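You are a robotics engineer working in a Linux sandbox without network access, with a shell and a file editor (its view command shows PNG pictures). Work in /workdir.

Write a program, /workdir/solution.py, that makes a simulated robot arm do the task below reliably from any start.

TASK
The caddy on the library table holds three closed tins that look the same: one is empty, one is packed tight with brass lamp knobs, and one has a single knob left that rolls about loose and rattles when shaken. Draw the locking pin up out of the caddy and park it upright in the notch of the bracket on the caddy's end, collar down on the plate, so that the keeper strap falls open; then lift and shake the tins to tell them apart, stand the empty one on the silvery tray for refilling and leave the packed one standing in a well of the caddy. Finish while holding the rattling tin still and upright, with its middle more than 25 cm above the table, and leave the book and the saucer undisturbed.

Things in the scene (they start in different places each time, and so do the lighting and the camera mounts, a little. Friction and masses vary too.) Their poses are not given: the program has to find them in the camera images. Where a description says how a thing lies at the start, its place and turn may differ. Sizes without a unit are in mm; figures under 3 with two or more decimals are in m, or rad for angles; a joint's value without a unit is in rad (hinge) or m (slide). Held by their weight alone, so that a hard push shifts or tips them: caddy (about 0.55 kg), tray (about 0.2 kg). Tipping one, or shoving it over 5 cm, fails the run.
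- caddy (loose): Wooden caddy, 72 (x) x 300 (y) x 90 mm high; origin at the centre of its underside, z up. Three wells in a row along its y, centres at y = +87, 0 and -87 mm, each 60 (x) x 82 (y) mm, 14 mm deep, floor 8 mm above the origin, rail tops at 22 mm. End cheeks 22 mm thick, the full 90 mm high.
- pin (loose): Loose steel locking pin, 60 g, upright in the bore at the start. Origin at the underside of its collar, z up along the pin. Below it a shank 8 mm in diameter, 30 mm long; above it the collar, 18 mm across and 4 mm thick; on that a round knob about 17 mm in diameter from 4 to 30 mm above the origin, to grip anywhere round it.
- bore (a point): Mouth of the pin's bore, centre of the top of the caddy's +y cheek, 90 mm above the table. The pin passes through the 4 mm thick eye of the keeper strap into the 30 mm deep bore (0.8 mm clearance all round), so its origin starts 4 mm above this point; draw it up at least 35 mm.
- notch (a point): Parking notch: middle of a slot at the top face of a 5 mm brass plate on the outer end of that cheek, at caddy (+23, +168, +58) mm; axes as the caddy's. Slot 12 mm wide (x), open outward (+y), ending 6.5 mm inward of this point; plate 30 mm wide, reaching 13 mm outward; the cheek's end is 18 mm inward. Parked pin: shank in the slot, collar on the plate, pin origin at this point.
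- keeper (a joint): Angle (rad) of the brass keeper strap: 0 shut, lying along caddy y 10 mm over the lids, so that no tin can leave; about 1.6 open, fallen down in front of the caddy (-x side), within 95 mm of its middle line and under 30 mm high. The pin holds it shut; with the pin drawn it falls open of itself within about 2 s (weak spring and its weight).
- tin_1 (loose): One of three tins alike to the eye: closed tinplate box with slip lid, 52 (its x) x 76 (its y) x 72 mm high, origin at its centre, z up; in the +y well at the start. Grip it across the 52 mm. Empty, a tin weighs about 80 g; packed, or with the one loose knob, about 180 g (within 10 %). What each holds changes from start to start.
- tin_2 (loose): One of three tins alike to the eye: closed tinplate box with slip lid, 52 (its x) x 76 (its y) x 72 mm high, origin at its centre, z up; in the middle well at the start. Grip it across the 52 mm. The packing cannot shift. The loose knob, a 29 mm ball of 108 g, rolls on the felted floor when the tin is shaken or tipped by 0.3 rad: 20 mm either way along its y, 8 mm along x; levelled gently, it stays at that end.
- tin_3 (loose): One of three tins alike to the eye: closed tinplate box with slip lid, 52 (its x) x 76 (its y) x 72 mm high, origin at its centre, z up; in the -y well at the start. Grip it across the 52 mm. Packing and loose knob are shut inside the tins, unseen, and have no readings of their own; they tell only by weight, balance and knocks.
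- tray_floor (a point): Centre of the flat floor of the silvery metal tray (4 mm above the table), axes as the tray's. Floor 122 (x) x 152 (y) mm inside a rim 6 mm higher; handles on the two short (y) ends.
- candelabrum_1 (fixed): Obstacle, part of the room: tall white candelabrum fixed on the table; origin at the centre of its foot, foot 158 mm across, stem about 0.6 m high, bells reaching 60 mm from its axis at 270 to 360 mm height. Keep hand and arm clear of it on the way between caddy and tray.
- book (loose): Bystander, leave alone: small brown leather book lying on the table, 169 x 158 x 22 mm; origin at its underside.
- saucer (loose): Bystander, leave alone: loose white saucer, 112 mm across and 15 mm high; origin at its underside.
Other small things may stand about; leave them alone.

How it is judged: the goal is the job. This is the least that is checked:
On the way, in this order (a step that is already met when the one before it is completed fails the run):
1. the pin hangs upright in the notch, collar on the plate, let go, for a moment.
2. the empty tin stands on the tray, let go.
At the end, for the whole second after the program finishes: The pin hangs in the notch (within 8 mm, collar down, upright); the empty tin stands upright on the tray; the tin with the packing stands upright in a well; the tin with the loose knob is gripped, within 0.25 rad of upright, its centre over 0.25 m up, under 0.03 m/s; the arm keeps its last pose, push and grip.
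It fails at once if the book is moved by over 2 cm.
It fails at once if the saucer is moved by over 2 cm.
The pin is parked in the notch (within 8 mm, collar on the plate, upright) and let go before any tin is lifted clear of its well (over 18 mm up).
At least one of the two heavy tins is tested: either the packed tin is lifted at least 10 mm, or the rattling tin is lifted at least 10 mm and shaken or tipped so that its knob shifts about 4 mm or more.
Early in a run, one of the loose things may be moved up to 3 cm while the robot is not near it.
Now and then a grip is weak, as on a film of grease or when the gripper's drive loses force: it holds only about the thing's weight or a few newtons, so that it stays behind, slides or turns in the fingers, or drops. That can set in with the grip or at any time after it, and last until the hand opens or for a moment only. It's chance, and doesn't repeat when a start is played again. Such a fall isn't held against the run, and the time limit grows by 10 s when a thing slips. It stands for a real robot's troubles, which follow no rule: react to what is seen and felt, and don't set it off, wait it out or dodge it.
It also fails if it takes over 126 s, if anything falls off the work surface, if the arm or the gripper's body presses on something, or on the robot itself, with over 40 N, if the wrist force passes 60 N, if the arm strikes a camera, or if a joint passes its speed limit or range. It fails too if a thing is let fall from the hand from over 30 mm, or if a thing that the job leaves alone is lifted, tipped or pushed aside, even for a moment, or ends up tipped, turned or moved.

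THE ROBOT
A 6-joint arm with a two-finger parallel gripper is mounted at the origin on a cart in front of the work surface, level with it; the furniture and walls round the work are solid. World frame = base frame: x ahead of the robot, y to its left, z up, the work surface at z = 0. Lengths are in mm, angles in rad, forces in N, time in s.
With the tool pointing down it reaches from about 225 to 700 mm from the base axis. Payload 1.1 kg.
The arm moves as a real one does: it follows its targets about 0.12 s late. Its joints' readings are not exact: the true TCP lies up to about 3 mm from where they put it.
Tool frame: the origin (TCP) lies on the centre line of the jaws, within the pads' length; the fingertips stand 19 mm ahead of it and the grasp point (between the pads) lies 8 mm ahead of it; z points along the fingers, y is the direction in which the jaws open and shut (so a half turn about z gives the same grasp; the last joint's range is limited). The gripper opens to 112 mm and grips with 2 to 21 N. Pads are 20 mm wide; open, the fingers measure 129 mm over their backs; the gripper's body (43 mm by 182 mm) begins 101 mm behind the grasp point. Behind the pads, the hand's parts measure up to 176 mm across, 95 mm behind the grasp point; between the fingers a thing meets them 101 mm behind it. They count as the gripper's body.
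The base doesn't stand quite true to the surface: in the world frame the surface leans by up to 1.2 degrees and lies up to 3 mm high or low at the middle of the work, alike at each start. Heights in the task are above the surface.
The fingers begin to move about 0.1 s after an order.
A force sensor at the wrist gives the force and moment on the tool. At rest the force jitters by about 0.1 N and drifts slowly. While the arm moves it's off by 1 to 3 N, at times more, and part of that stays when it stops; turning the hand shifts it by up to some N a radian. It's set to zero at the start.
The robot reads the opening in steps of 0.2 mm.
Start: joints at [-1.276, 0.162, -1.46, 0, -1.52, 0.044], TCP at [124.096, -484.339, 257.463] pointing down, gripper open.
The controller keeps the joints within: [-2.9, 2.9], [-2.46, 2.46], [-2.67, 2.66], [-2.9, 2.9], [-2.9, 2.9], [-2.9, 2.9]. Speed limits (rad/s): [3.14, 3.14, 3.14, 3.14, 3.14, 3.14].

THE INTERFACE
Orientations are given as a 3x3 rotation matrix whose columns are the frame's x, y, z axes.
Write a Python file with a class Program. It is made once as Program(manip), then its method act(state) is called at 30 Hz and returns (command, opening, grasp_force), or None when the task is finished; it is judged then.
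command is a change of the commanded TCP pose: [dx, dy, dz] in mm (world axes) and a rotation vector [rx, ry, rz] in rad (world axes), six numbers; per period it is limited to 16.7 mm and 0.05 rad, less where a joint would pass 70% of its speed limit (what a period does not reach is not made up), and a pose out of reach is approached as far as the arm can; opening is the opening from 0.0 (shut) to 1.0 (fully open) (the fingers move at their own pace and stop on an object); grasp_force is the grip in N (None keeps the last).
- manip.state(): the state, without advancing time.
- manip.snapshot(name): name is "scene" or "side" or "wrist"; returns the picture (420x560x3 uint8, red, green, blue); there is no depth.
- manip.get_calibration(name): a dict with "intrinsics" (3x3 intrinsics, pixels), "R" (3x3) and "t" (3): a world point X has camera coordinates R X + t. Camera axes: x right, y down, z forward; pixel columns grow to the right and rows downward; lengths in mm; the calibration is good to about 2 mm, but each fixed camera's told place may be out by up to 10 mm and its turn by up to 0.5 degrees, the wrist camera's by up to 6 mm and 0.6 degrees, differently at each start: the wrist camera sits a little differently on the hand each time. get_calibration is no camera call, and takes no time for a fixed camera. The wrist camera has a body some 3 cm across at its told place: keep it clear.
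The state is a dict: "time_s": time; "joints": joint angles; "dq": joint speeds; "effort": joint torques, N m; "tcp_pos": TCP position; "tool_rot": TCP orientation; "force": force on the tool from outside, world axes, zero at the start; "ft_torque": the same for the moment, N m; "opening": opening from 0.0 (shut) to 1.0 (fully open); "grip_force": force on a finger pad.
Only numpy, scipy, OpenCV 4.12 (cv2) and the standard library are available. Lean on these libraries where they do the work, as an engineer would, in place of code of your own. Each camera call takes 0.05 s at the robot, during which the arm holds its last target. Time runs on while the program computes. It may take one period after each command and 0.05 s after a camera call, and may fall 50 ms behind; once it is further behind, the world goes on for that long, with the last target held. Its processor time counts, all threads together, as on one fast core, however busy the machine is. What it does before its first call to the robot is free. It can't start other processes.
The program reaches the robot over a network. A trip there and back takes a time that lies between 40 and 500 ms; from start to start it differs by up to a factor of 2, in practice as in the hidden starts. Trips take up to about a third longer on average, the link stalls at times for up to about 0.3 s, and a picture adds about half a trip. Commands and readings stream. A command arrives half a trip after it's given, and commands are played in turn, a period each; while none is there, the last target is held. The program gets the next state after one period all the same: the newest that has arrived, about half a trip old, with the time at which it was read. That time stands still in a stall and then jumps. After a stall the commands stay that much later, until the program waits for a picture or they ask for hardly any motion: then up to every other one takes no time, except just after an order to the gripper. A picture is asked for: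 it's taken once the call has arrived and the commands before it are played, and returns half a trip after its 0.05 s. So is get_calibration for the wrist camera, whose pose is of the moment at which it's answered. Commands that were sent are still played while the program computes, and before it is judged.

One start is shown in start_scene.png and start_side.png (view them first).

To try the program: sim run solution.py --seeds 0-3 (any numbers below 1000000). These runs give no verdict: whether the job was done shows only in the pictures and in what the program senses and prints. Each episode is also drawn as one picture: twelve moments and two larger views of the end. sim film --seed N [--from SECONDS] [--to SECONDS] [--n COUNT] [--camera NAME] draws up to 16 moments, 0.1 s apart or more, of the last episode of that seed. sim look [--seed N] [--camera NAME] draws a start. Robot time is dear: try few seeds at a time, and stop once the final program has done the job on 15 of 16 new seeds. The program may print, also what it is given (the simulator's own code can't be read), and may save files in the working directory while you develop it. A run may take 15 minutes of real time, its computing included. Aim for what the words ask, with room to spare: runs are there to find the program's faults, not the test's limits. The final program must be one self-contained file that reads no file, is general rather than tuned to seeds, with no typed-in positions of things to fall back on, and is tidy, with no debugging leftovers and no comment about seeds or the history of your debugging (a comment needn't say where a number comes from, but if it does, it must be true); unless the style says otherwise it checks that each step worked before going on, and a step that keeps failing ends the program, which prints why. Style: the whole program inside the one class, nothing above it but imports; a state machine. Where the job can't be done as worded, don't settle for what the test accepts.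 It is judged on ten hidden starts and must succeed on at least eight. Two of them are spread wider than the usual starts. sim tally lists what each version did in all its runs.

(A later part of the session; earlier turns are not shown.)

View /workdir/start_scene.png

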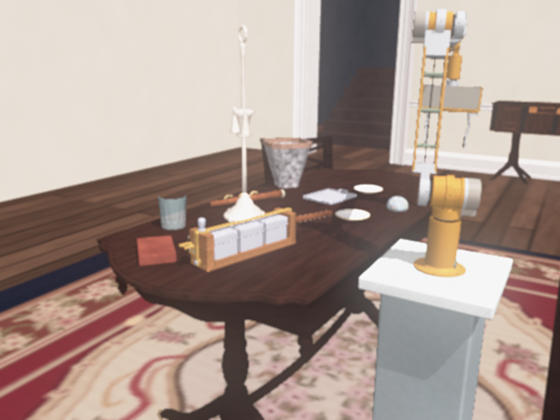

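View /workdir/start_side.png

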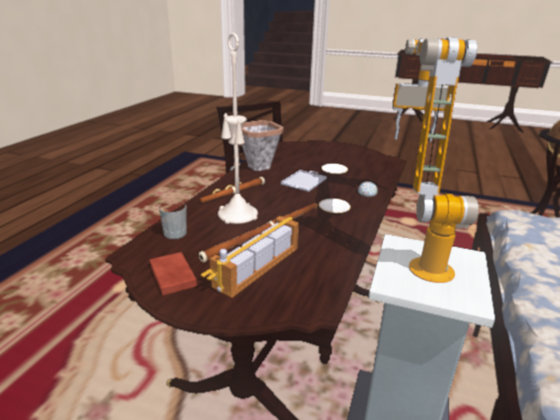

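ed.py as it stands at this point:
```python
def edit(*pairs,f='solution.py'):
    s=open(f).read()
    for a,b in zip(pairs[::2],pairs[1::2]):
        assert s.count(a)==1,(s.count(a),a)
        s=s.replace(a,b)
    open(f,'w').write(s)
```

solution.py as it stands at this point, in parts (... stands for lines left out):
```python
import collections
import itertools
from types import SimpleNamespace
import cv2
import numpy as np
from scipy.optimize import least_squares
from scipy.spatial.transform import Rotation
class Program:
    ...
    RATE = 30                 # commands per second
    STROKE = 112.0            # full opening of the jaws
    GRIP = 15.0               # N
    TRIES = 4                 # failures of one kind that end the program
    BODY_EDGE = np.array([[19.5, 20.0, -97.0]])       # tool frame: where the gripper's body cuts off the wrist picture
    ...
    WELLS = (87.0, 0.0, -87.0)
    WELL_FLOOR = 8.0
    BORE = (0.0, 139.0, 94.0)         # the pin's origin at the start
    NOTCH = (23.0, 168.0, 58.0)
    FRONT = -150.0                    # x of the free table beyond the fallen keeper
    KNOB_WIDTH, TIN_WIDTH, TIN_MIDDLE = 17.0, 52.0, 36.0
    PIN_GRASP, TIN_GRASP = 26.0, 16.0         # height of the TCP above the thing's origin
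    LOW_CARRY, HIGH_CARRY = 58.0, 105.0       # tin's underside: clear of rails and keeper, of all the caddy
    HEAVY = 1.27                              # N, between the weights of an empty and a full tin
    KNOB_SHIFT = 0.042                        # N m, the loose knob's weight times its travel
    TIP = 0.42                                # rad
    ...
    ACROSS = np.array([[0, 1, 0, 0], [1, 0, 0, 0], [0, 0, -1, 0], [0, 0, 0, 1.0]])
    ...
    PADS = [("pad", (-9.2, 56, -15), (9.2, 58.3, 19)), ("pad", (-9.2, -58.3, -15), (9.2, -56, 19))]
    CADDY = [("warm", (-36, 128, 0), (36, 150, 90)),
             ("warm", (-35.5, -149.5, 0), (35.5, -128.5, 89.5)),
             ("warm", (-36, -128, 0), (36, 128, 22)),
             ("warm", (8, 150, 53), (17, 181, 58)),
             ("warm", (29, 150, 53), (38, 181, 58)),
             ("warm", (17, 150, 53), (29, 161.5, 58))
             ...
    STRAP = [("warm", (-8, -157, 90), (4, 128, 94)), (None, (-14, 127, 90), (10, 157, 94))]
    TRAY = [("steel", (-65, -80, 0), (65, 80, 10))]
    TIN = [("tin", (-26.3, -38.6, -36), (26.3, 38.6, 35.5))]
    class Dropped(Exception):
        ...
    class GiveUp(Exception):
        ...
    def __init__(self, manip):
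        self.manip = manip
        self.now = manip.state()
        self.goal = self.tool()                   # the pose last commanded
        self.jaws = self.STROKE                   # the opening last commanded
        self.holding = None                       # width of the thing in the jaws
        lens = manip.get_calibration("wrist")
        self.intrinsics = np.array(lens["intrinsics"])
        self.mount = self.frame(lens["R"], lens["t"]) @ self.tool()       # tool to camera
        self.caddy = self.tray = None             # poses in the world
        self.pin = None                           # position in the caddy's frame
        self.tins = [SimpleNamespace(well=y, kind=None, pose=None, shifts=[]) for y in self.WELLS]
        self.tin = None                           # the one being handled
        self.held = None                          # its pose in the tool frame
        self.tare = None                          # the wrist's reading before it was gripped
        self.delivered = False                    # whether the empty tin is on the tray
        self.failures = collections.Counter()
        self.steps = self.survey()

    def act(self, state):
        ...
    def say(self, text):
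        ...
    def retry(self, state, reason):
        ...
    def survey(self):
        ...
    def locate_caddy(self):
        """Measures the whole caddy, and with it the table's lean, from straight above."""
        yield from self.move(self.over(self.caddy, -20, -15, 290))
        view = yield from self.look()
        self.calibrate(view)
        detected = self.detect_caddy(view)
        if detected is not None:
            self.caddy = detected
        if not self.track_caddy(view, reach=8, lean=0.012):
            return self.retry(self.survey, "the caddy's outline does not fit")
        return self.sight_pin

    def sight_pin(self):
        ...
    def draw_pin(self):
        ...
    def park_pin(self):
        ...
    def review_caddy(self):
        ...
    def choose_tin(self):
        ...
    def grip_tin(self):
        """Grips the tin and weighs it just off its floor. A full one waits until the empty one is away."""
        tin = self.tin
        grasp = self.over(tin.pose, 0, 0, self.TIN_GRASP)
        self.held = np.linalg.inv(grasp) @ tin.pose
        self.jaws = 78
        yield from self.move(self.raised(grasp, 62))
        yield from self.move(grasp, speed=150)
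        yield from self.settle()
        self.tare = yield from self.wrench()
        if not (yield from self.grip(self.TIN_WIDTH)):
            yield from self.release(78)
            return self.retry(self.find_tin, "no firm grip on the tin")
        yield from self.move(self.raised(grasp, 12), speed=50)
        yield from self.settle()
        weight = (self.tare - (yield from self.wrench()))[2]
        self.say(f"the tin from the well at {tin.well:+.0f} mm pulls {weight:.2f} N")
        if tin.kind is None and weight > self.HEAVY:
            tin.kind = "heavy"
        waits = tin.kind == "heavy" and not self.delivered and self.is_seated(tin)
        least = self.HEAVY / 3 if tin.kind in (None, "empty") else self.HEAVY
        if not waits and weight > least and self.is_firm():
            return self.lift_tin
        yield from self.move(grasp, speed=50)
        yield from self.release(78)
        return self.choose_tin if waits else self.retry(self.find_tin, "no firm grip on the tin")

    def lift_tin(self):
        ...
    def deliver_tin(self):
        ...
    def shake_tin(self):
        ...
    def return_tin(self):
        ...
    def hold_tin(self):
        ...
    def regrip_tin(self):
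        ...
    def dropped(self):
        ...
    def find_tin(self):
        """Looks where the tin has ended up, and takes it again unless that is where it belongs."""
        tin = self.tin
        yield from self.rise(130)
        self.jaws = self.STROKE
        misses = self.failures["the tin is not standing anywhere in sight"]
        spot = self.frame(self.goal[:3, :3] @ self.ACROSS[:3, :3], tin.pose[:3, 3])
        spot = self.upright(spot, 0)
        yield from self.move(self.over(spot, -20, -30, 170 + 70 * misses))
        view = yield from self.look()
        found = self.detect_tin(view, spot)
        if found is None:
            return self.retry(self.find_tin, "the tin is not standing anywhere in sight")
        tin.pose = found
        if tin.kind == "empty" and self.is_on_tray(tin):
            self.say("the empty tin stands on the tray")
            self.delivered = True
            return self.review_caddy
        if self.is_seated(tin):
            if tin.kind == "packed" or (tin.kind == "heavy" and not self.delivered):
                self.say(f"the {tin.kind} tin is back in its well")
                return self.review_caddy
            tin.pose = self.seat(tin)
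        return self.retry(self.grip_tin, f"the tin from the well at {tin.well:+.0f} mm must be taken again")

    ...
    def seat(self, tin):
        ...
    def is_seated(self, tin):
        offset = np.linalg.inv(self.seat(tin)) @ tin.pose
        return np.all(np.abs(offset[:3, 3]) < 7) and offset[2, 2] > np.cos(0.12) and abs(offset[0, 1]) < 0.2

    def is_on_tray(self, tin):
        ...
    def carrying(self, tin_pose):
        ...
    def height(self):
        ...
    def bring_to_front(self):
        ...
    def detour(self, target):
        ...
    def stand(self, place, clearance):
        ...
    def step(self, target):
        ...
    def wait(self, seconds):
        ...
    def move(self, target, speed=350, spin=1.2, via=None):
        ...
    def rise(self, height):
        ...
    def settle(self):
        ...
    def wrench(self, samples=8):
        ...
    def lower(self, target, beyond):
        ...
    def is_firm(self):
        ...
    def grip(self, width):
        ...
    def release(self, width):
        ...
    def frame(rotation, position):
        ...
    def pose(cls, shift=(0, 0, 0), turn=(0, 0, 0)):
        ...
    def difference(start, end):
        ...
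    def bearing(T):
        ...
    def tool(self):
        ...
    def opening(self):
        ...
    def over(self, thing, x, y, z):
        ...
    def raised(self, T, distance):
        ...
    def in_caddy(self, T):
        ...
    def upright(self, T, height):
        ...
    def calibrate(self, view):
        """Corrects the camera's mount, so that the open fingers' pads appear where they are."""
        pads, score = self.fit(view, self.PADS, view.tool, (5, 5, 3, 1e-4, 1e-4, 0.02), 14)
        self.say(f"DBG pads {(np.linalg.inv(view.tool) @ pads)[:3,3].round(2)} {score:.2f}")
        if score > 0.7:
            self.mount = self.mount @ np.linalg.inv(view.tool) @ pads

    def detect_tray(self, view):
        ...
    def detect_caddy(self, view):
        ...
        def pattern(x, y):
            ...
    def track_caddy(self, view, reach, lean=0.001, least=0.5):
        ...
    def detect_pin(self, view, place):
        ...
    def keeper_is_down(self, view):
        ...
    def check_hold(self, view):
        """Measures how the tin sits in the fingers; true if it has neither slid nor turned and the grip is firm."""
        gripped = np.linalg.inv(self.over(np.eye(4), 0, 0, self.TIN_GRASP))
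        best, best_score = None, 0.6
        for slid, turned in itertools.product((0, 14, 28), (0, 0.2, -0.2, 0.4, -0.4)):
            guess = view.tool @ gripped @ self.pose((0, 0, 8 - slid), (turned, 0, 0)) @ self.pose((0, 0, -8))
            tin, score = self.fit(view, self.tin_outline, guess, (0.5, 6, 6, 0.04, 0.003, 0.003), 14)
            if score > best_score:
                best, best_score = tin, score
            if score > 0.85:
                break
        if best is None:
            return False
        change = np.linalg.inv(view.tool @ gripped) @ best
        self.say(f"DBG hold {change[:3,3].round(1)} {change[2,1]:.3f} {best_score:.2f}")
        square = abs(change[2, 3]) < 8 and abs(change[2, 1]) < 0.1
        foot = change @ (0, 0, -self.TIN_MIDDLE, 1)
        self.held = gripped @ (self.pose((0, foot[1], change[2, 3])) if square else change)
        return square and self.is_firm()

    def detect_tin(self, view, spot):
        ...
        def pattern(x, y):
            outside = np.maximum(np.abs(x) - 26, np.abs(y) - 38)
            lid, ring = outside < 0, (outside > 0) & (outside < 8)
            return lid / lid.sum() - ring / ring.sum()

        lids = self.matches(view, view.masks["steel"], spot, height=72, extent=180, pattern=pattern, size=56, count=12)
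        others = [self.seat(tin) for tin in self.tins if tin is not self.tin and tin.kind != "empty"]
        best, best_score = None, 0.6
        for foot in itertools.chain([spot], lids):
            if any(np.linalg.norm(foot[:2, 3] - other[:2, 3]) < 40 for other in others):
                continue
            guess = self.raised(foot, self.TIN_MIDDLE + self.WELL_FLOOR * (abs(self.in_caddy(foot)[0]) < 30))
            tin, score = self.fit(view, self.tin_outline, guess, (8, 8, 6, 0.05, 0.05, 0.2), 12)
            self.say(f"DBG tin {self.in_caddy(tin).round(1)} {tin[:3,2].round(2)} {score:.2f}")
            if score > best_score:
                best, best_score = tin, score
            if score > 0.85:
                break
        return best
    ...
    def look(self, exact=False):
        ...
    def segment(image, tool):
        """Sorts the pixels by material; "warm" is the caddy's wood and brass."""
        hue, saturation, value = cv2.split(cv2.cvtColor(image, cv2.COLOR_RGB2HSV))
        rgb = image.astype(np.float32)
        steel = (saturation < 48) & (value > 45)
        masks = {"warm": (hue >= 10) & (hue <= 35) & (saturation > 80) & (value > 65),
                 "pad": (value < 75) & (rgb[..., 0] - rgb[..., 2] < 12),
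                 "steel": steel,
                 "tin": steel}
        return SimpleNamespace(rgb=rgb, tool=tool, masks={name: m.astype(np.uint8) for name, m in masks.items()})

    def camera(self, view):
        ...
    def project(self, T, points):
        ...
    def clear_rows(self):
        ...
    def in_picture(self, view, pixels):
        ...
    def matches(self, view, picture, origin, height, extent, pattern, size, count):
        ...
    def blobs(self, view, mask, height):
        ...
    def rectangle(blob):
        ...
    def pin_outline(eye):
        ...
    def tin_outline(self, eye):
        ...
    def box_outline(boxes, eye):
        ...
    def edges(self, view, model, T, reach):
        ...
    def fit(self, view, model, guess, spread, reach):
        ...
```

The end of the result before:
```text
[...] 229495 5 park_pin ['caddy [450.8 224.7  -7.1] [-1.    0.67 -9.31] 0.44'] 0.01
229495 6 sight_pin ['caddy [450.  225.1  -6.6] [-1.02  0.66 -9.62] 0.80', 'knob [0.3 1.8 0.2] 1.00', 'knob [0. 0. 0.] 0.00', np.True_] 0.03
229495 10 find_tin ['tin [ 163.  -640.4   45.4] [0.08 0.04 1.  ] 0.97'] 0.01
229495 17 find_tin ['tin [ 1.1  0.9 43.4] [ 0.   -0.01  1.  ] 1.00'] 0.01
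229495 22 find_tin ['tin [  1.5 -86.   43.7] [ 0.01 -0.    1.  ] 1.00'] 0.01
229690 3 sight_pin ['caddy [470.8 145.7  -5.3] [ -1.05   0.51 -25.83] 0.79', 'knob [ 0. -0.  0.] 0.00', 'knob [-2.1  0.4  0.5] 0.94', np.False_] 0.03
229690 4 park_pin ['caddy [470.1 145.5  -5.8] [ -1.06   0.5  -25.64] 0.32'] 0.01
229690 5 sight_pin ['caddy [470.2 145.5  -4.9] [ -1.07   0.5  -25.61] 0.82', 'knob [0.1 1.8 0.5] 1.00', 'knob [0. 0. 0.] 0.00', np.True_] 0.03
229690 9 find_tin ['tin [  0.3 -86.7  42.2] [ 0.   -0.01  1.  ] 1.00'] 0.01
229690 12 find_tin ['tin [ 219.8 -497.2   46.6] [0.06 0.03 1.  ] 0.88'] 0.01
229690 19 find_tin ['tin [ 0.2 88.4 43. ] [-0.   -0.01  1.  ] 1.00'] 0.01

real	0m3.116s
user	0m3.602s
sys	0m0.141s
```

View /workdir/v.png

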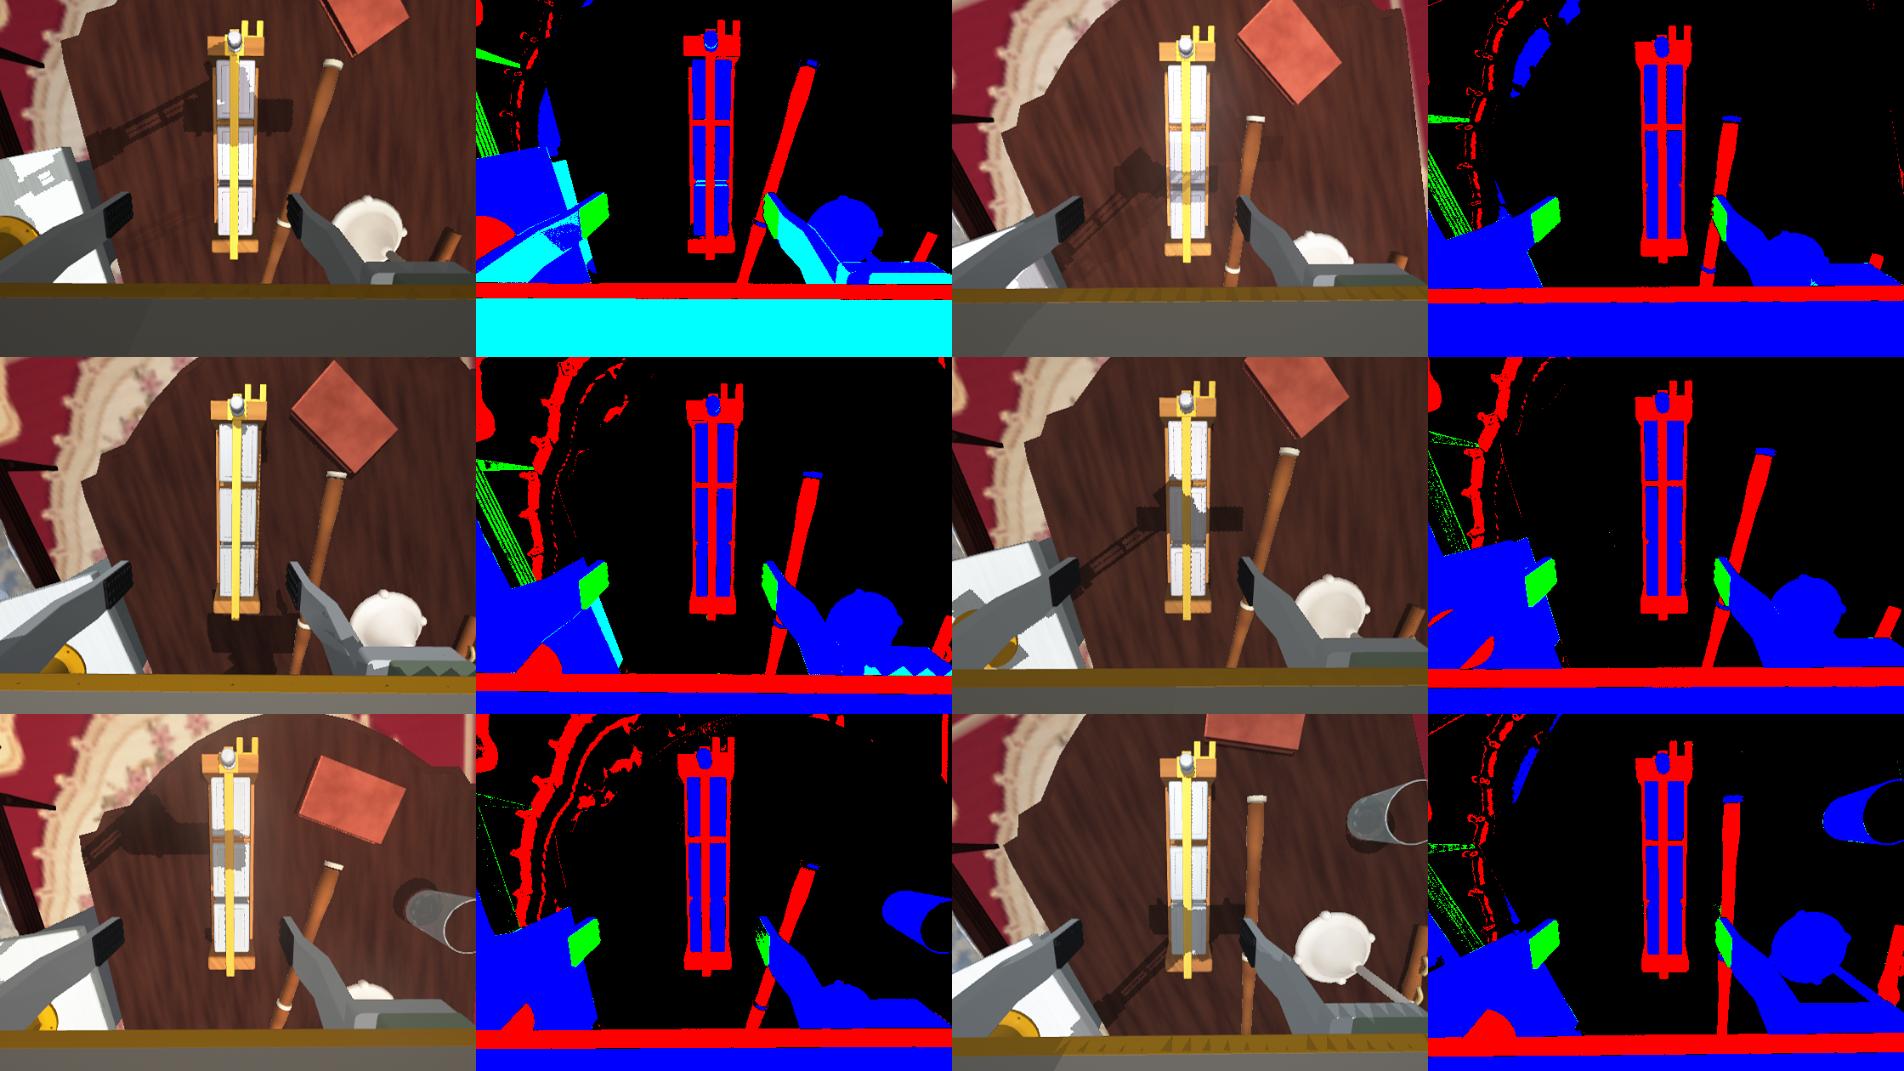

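```bash
cd /workdir; python3 - <<'E'
from ed import edit
edit('(value < 75) & (rgb','(value < 58) & (rgb',
'''            self.mount = self.mount @ np.linalg.inv(view.tool) @ pads
''','''            self.mount = self.mount @ np.linalg.inv(view.tool) @ pads
            self.calibrated = True
''',
'''        self.caddy = self.tray = None             # poses''','''        self.calibrated = False
        self.caddy = self.tray = None             # poses''',
'''        detected = self.detect_caddy(view)
''','''        if not self.calibrated:
            return self.retry(self.survey, "the finger pads cannot be made out")
        detected = self.detect_caddy(view)
''',
'''        yield from self.move(grasp, speed=150)
        yield from self.settle()
''','''        if not self.is_seated(tin):
            yield from self.move(self.raised(grasp, 42))
            yield from self.settle()
            if (yield from self.lower(grasp, beyond=0)) > 12:
                return self.retry(self.find_tin, "the fingers cannot get round the tin")
        yield from self.move(grasp, speed=150)
        yield from self.settle()
''',
'''        tin.pose = found
''','''        # Either way round will do for a tin; take the one that keeps the last joint well inside its range.
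        heading = self.bearing(found) - 1.0
        if found[:2, 0] @ (np.cos(heading), np.sin(heading)) < 0:
            found = found @ self.pose(turn=(0, 0, np.pi))
        tin.pose = found
''',
'''            if score > best_score:
                best, best_score = tin, score
            if score > 0.85:
                break
        return best
''','''            if foot is spot:
                score += 0.1
            if score > best_score:
                best, best_score = tin, score
            if score > 0.85:
                break
        return best
''',
'''        return np.all(np.abs(offset[:3, 3]) < 7) and offset[2, 2] > np.cos(0.12) and abs(offset[0, 1]) < 0.2''','''        return np.all(np.abs(offset[:3, 3]) < (7, 7, 6)) and offset[2, 2] > np.cos(0.12) and abs(offset[0, 1]) < 0.2''')
E
cat > inj.py <<'E'

    def _inject(s, r):
        name=s.steps.__name__
        if s.steps is not getattr(s,'_cur',None): s._cur=s.steps; s._n=0
        s._n+=1
        if s.INJ and s.INJ[0][0]==name and s._n==s.INJ[0][1] and s.holding:
            s._left=s.INJ.pop(0)[2]; s._wd=s.holding; s.say('DBG >>> inject')
        if getattr(s,'_left',0)>0:
            s._left-=1
            return r[0],(s._wd+3)/112,r[2]
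        return r
E
mkinj(){ cat solution.py wrap.py inj.py > $1; echo "    INJ=$2" >> $1; }
mkinj i1.py "[('lift_tin',15,10),('deliver_tin',22,10),('shake_tin',52,10),('hold_tin',25,10)]"
mkinj i2.py "[('draw_pin',85,14),('park_pin',42,10),('deliver_tin',75,10),('return_tin',60,10)]"
sim run i1.py --seeds 6 | grep -v -e 'DBG pads' -e 'DBG caddy'; sim run i2.py --seeds 7 | grep -v -e 'DBG pads' -e 'DBG caddy'
```

```text
seed 6: stopped at 146.01 s: out of time (146.01 s, 0.72 s of it while the program computed)
  peaks (forces smoothed over 0.04 s; joint_speed as a share of its limit): {'wrist_N': 8.38, 'joint_speed': 0.4}
  printed:
      2.3 s: DBG tray 134 167 [ 519.7 -374.2   -9.1] 0.34 0.96
      9.3 s: DBG knob [-0.  0. -0.] 0.00
      9.3 s: DBG knob [-1.8  0.5  0.3] 0.94
     18.5 s: DBG gap 0.6 [1.5 2.5 2.8]
     21.9 s: DBG knob [1.2 2.8 0.4] 1.00
     21.9 s: pin parked, keeper open
     27.4 s: the tin from the well at +87 mm pulls 0.91 N
     27.9 s: DBG >>> inject
     28.7 s: DBG hold [  1.3 -11.8 -55.1] 0.153 0.62
     28.7 s: the tin slid in the fingers; trying again
     28.7 s: DBG !!! weak=True gf=0.0 in regrip_tin
     29.2 s: DBG !!! weak=False gf=0.0 in dropped
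     29.6 s: the tin slipped out of the fingers; trying again
     31.1 s: DBG tin [ 3.6 76.8 42.5] [0.02 0.02 1.  ] 0.70
     31.1 s: DBG tin [ 4.1 90.7 40.5] [ 0.   -0.02  1.  ] 1.00
     31.1 s: the tin from the well at +87 mm must be taken again; trying again
     34.9 s: the tin from the well at +87 mm pulls 1.04 N
     36.2 s: DBG hold [-0.   1.8 -1.2] -0.057 0.98
     37.4 s: DBG >>> inject
     37.8 s: DBG !!! weak=True gf=0.0 in deliver_tin
     38.2 s: DBG !!! weak=False gf=0.0 in dropped
     38.5 s: the tin slipped out of the fingers; trying again
     39.7 s: DBG tin [-140.5   87.5   36.7] [ 0.03 -0.01  1.  ] 0.58
     39.7 s: DBG tin [-131.4   85.8   33.4] [0.02 0.02 1.  ] 1.00
     39.7 s: the tin from the well at +87 mm must be taken again; trying again
     44.7 s: DBG gap 3.9 [-0.2 -0.3 -0.1]
     47.1 s: the tin from the well at +87 mm pulls 1.09 N
     48.5 s: DBG hold [0.  0.8 1.4] 0.010 1.00
     53.2 s: DBG hold [0.  0.9 1.3] 0.005 1.00
     53.2 s: DBG tray [ 5.372e+02 -3.728e+02  3.000e-01] 0.96
     56.7 s: DBG gap 1.9 [1.6 1.7 2. ]
     59.2 s: DBG tin [ 181.2 -464.5   46.1] [0.06 0.05 1.  ] 0.97
     59.2 s: the empty tin stands on the tray
     65.6 s: the tin from the well at +0 mm pulls 2.05 N
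     66.8 s: DBG hold [-0.1  1.5 -0.5] 0.008 1.00
     69.7 s: DBG >>> inject
     70.1 s: DBG !!! weak=True gf=0.0 in shake_tin
     70.4 s: DBG !!! weak=False gf=14.8 in shake_tin
     72.2 s: DBG !!! weak=True gf=9.4 in shake_tin
     72.4 s: DBG !!! weak=False gf=15.0 in shake_tin
     75.6 s: DBG hold [ -0.1   2.3 -27.2] 0.063 1.00
     75.6 s: the tin slid in the fingers; trying again
     79.6 s: DBG gap -0.8 [1.8 2.3 2.6]
     82.0 s: DBG tin [-150.6    0.3   33.1] [0.01 0.02 1.  ] 1.00
     82.0 s: the tin from the well at +0 mm must be taken again; trying again
     86.8 s: DBG gap 2.5 [-0.2 -0.3 -0. ]
     89.5 s: the tin from the well at +0 mm pulls 1.80 N
     90.9 s: DBG hold [0.  1.  1.5] 0.008 1.00
     98.8 s: DBG hold [0.  1.  1.5] 0.007 1.00
     98.8 s: its balance shifts by -0.05 of what the loose knob would do
    100.6 s: DBG hold [0.  1.  1.5] 0.007 1.00
    105.7 s: DBG gap -0.0 [1.4 1.8 2.2]
    108.3 s: DBG tin [ 0.8  0.8 42.3] [ 0.01 -0.01  1.  ] 0.98
    108.3 s: the packed tin is back in its well
    113.5 s: the tin from the well at -87 mm pulls 1.85 N
    114.8 s: DBG hold [-0.   0.8 -0.7] 0.005 1.00
    124.0 s: DBG hold [ 0.   0.9 -0.6] 0.006 1.00
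    124.0 s: its balance shifts by 0.82 of what the loose knob would do
    /workdir/d/r235166.pk mount shift [-0.18 -1.43  5.99]
    124.9 s: DBG >>> inject
    125.3 s: DBG !!! weak=True gf=0.0 in hold_tin
    125.9 s: DBG !!! weak=False gf=0.0 in dropped
    126.0 s: the tin slipped out of the fingers; trying again
    127.7 s: DBG tin [-134.6    1.7   19.4] [0.07 0.   1.  ] 0.98
    127.7 s: the tin from the well at -87 mm must be taken again; trying again
    132.5 s: DBG gap 2.4 [0.2 0.  0.2]
    135.0 s: the tin from the well at -87 mm pulls 1.68 N
    136.6 s: DBG hold [ -0.4  -1.4 -12.2] -0.002 0.72
    136.6 s: the tin slid in the fingers; trying again
    141.6 s: DBG gap -7.5 [0.5 0.4 0.2]
    144.1 s: DBG tin [-131.8    0.4   31.1] [0.04 0.05 1.  ] 0.77
    144.1 s: the tin from the well at -87 mm must be taken again; trying again
seed 6 drawn, picture: /workdir/pics/film_12_6.png
1 run
seed 7: ran (127.93 s, 0.46 s of it while the program computed)
  peaks (forces smoothed over 0.04 s; joint_speed as a share of its limit): {'wrist_N': 7.93, 'joint_speed': 0.41}
  printed:
      2.3 s: DBG tray 132 168 [ 477.9 -424.2   -8.4] 0.37 0.96
      9.9 s: DBG knob [-0.  0.  0.] 0.00
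      9.9 s: DBG knob [-1.9  0.5  0.4] 0.94
     12.7 s: DBG >>> inject
     13.2 s: DBG !!! weak=True gf=0.1 in draw_pin
     13.8 s: DBG !!! weak=False gf=0.0 in dropped
     13.8 s: the pin slipped out of the fingers; trying again
     15.9 s: DBG knob [0. 0. 0.] 0.00
     15.9 s: DBG knob [-1.7  0.4  0.4] 0.94
     20.8 s: DBG >>> inject
     21.3 s: DBG !!! weak=True gf=0.0 in park_pin
     22.0 s: DBG !!! weak=False gf=0.0 in dropped
     22.6 s: the pin slipped out of the fingers; trying again
     24.7 s: DBG knob [0.7 3.  0.3] 0.97
     24.7 s: pin parked, keeper open
     30.8 s: the tin from the well at +87 mm pulls 1.83 N
     35.5 s: DBG !!! weak=True gf=3.5 in grip_tin
     36.0 s: DBG !!! weak=False gf=15.0 in grip_tin
     36.6 s: the tin from the well at +0 mm pulls 0.79 N
     38.0 s: DBG hold [0.1 1.3 0.1] 0.002 0.97
     41.0 s: DBG >>> inject
     41.4 s: DBG !!! weak=True gf=0.0 in deliver_tin
     41.9 s: DBG !!! weak=False gf=0.0 in dropped
     42.2 s: the tin slipped out of the fingers; trying again
     44.2 s: DBG tin [-105.6 -254.7   36. ] [0.01 0.02 1.  ] 0.00
     44.2 s: DBG tin [-126.5 -162.8   36.3] [0.02 0.03 1.  ] 1.00
     44.2 s: the tin from the well at +0 mm must be taken again; trying again
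     49.3 s: DBG gap 3.3 [-0.3 -0.4 -0.4]
     51.9 s: the tin from the well at +0 mm pulls 0.80 N
     53.5 s: DBG hold [0.1 2.3 0.9] 0.010 1.00
     58.1 s: DBG hold [0.1 2.2 0.9] 0.009 0.98
     58.1 s: DBG tray [ 461.5 -425.8    1.7] 0.77
     62.0 s: DBG gap 2.5 [1.4 1.5 1.9]
     64.9 s: DBG tin [ 116.7 -574.2   43.5] [0.04 0.04 1.  ] 0.98
     64.9 s: the empty tin stands on the tray
     72.2 s: the tin from the well at +87 mm pulls 1.75 N
     73.6 s: DBG hold [0.  1.  2.2] -0.021 0.97
     82.9 s: DBG hold [0.1 1.5 2.7] 0.006 0.98
     82.9 s: its balance shifts by -0.17 of what the loose knob would do
     85.1 s: DBG hold [0.1 1.6 2.7] 0.006 0.98
     85.4 s: DBG >>> inject
     85.9 s: DBG !!! weak=True gf=0.0 in return_tin
     86.3 s: DBG !!! weak=False gf=0.0 in dropped
     86.9 s: the tin slipped out of the fingers; trying again
     88.5 s: DBG tin [-75.   88.7  36. ] [0.01 0.02 1.  ] 0.00
     88.5 s: DBG tin [-143.3   72.7   36.9] [0.   0.02 1.  ] 1.00
     88.5 s: the tin from the well at +87 mm must be taken again; trying again
     93.6 s: DBG gap 3.1 [-0.1  0.3  0. ]
     96.1 s: the tin from the well at +87 mm pulls 1.75 N
     97.6 s: DBG hold [0.1 1.  1.3] -0.004 1.00
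     99.8 s: DBG hold [0.1 1.  1.3] -0.003 1.00
    104.3 s: DBG gap 2.8 [1.3 2.  2.6]
    107.1 s: DBG tin [ 2.  90.2 49.5] [ 0.01 -0.    1.  ] 0.98
    107.1 s: the packed tin is back in its well
    113.2 s: the tin from the well at -87 mm pulls 1.96 N
    114.6 s: DBG hold [ 0.1 -1.   1.9] -0.001 1.00
    124.2 s: DBG hold [ 0.1 -0.9  1.9] -0.002 1.00
    124.2 s: its balance shifts by 1.24 of what the loose knob would do
    /workdir/d/r237391.pk mount shift [-0.22  2.04  2.83]
    126.2 s: DBG hold [ 0.1 -0.9  1.8] -0.002 1.00
    126.2 s: holding the rattling tin: done
    /workdir/d/r237419.pk mount shift [-0.22  2.04  2.83]
seed 7 drawn, picture: /workdir/pics/film_13_7.png
1 run
```

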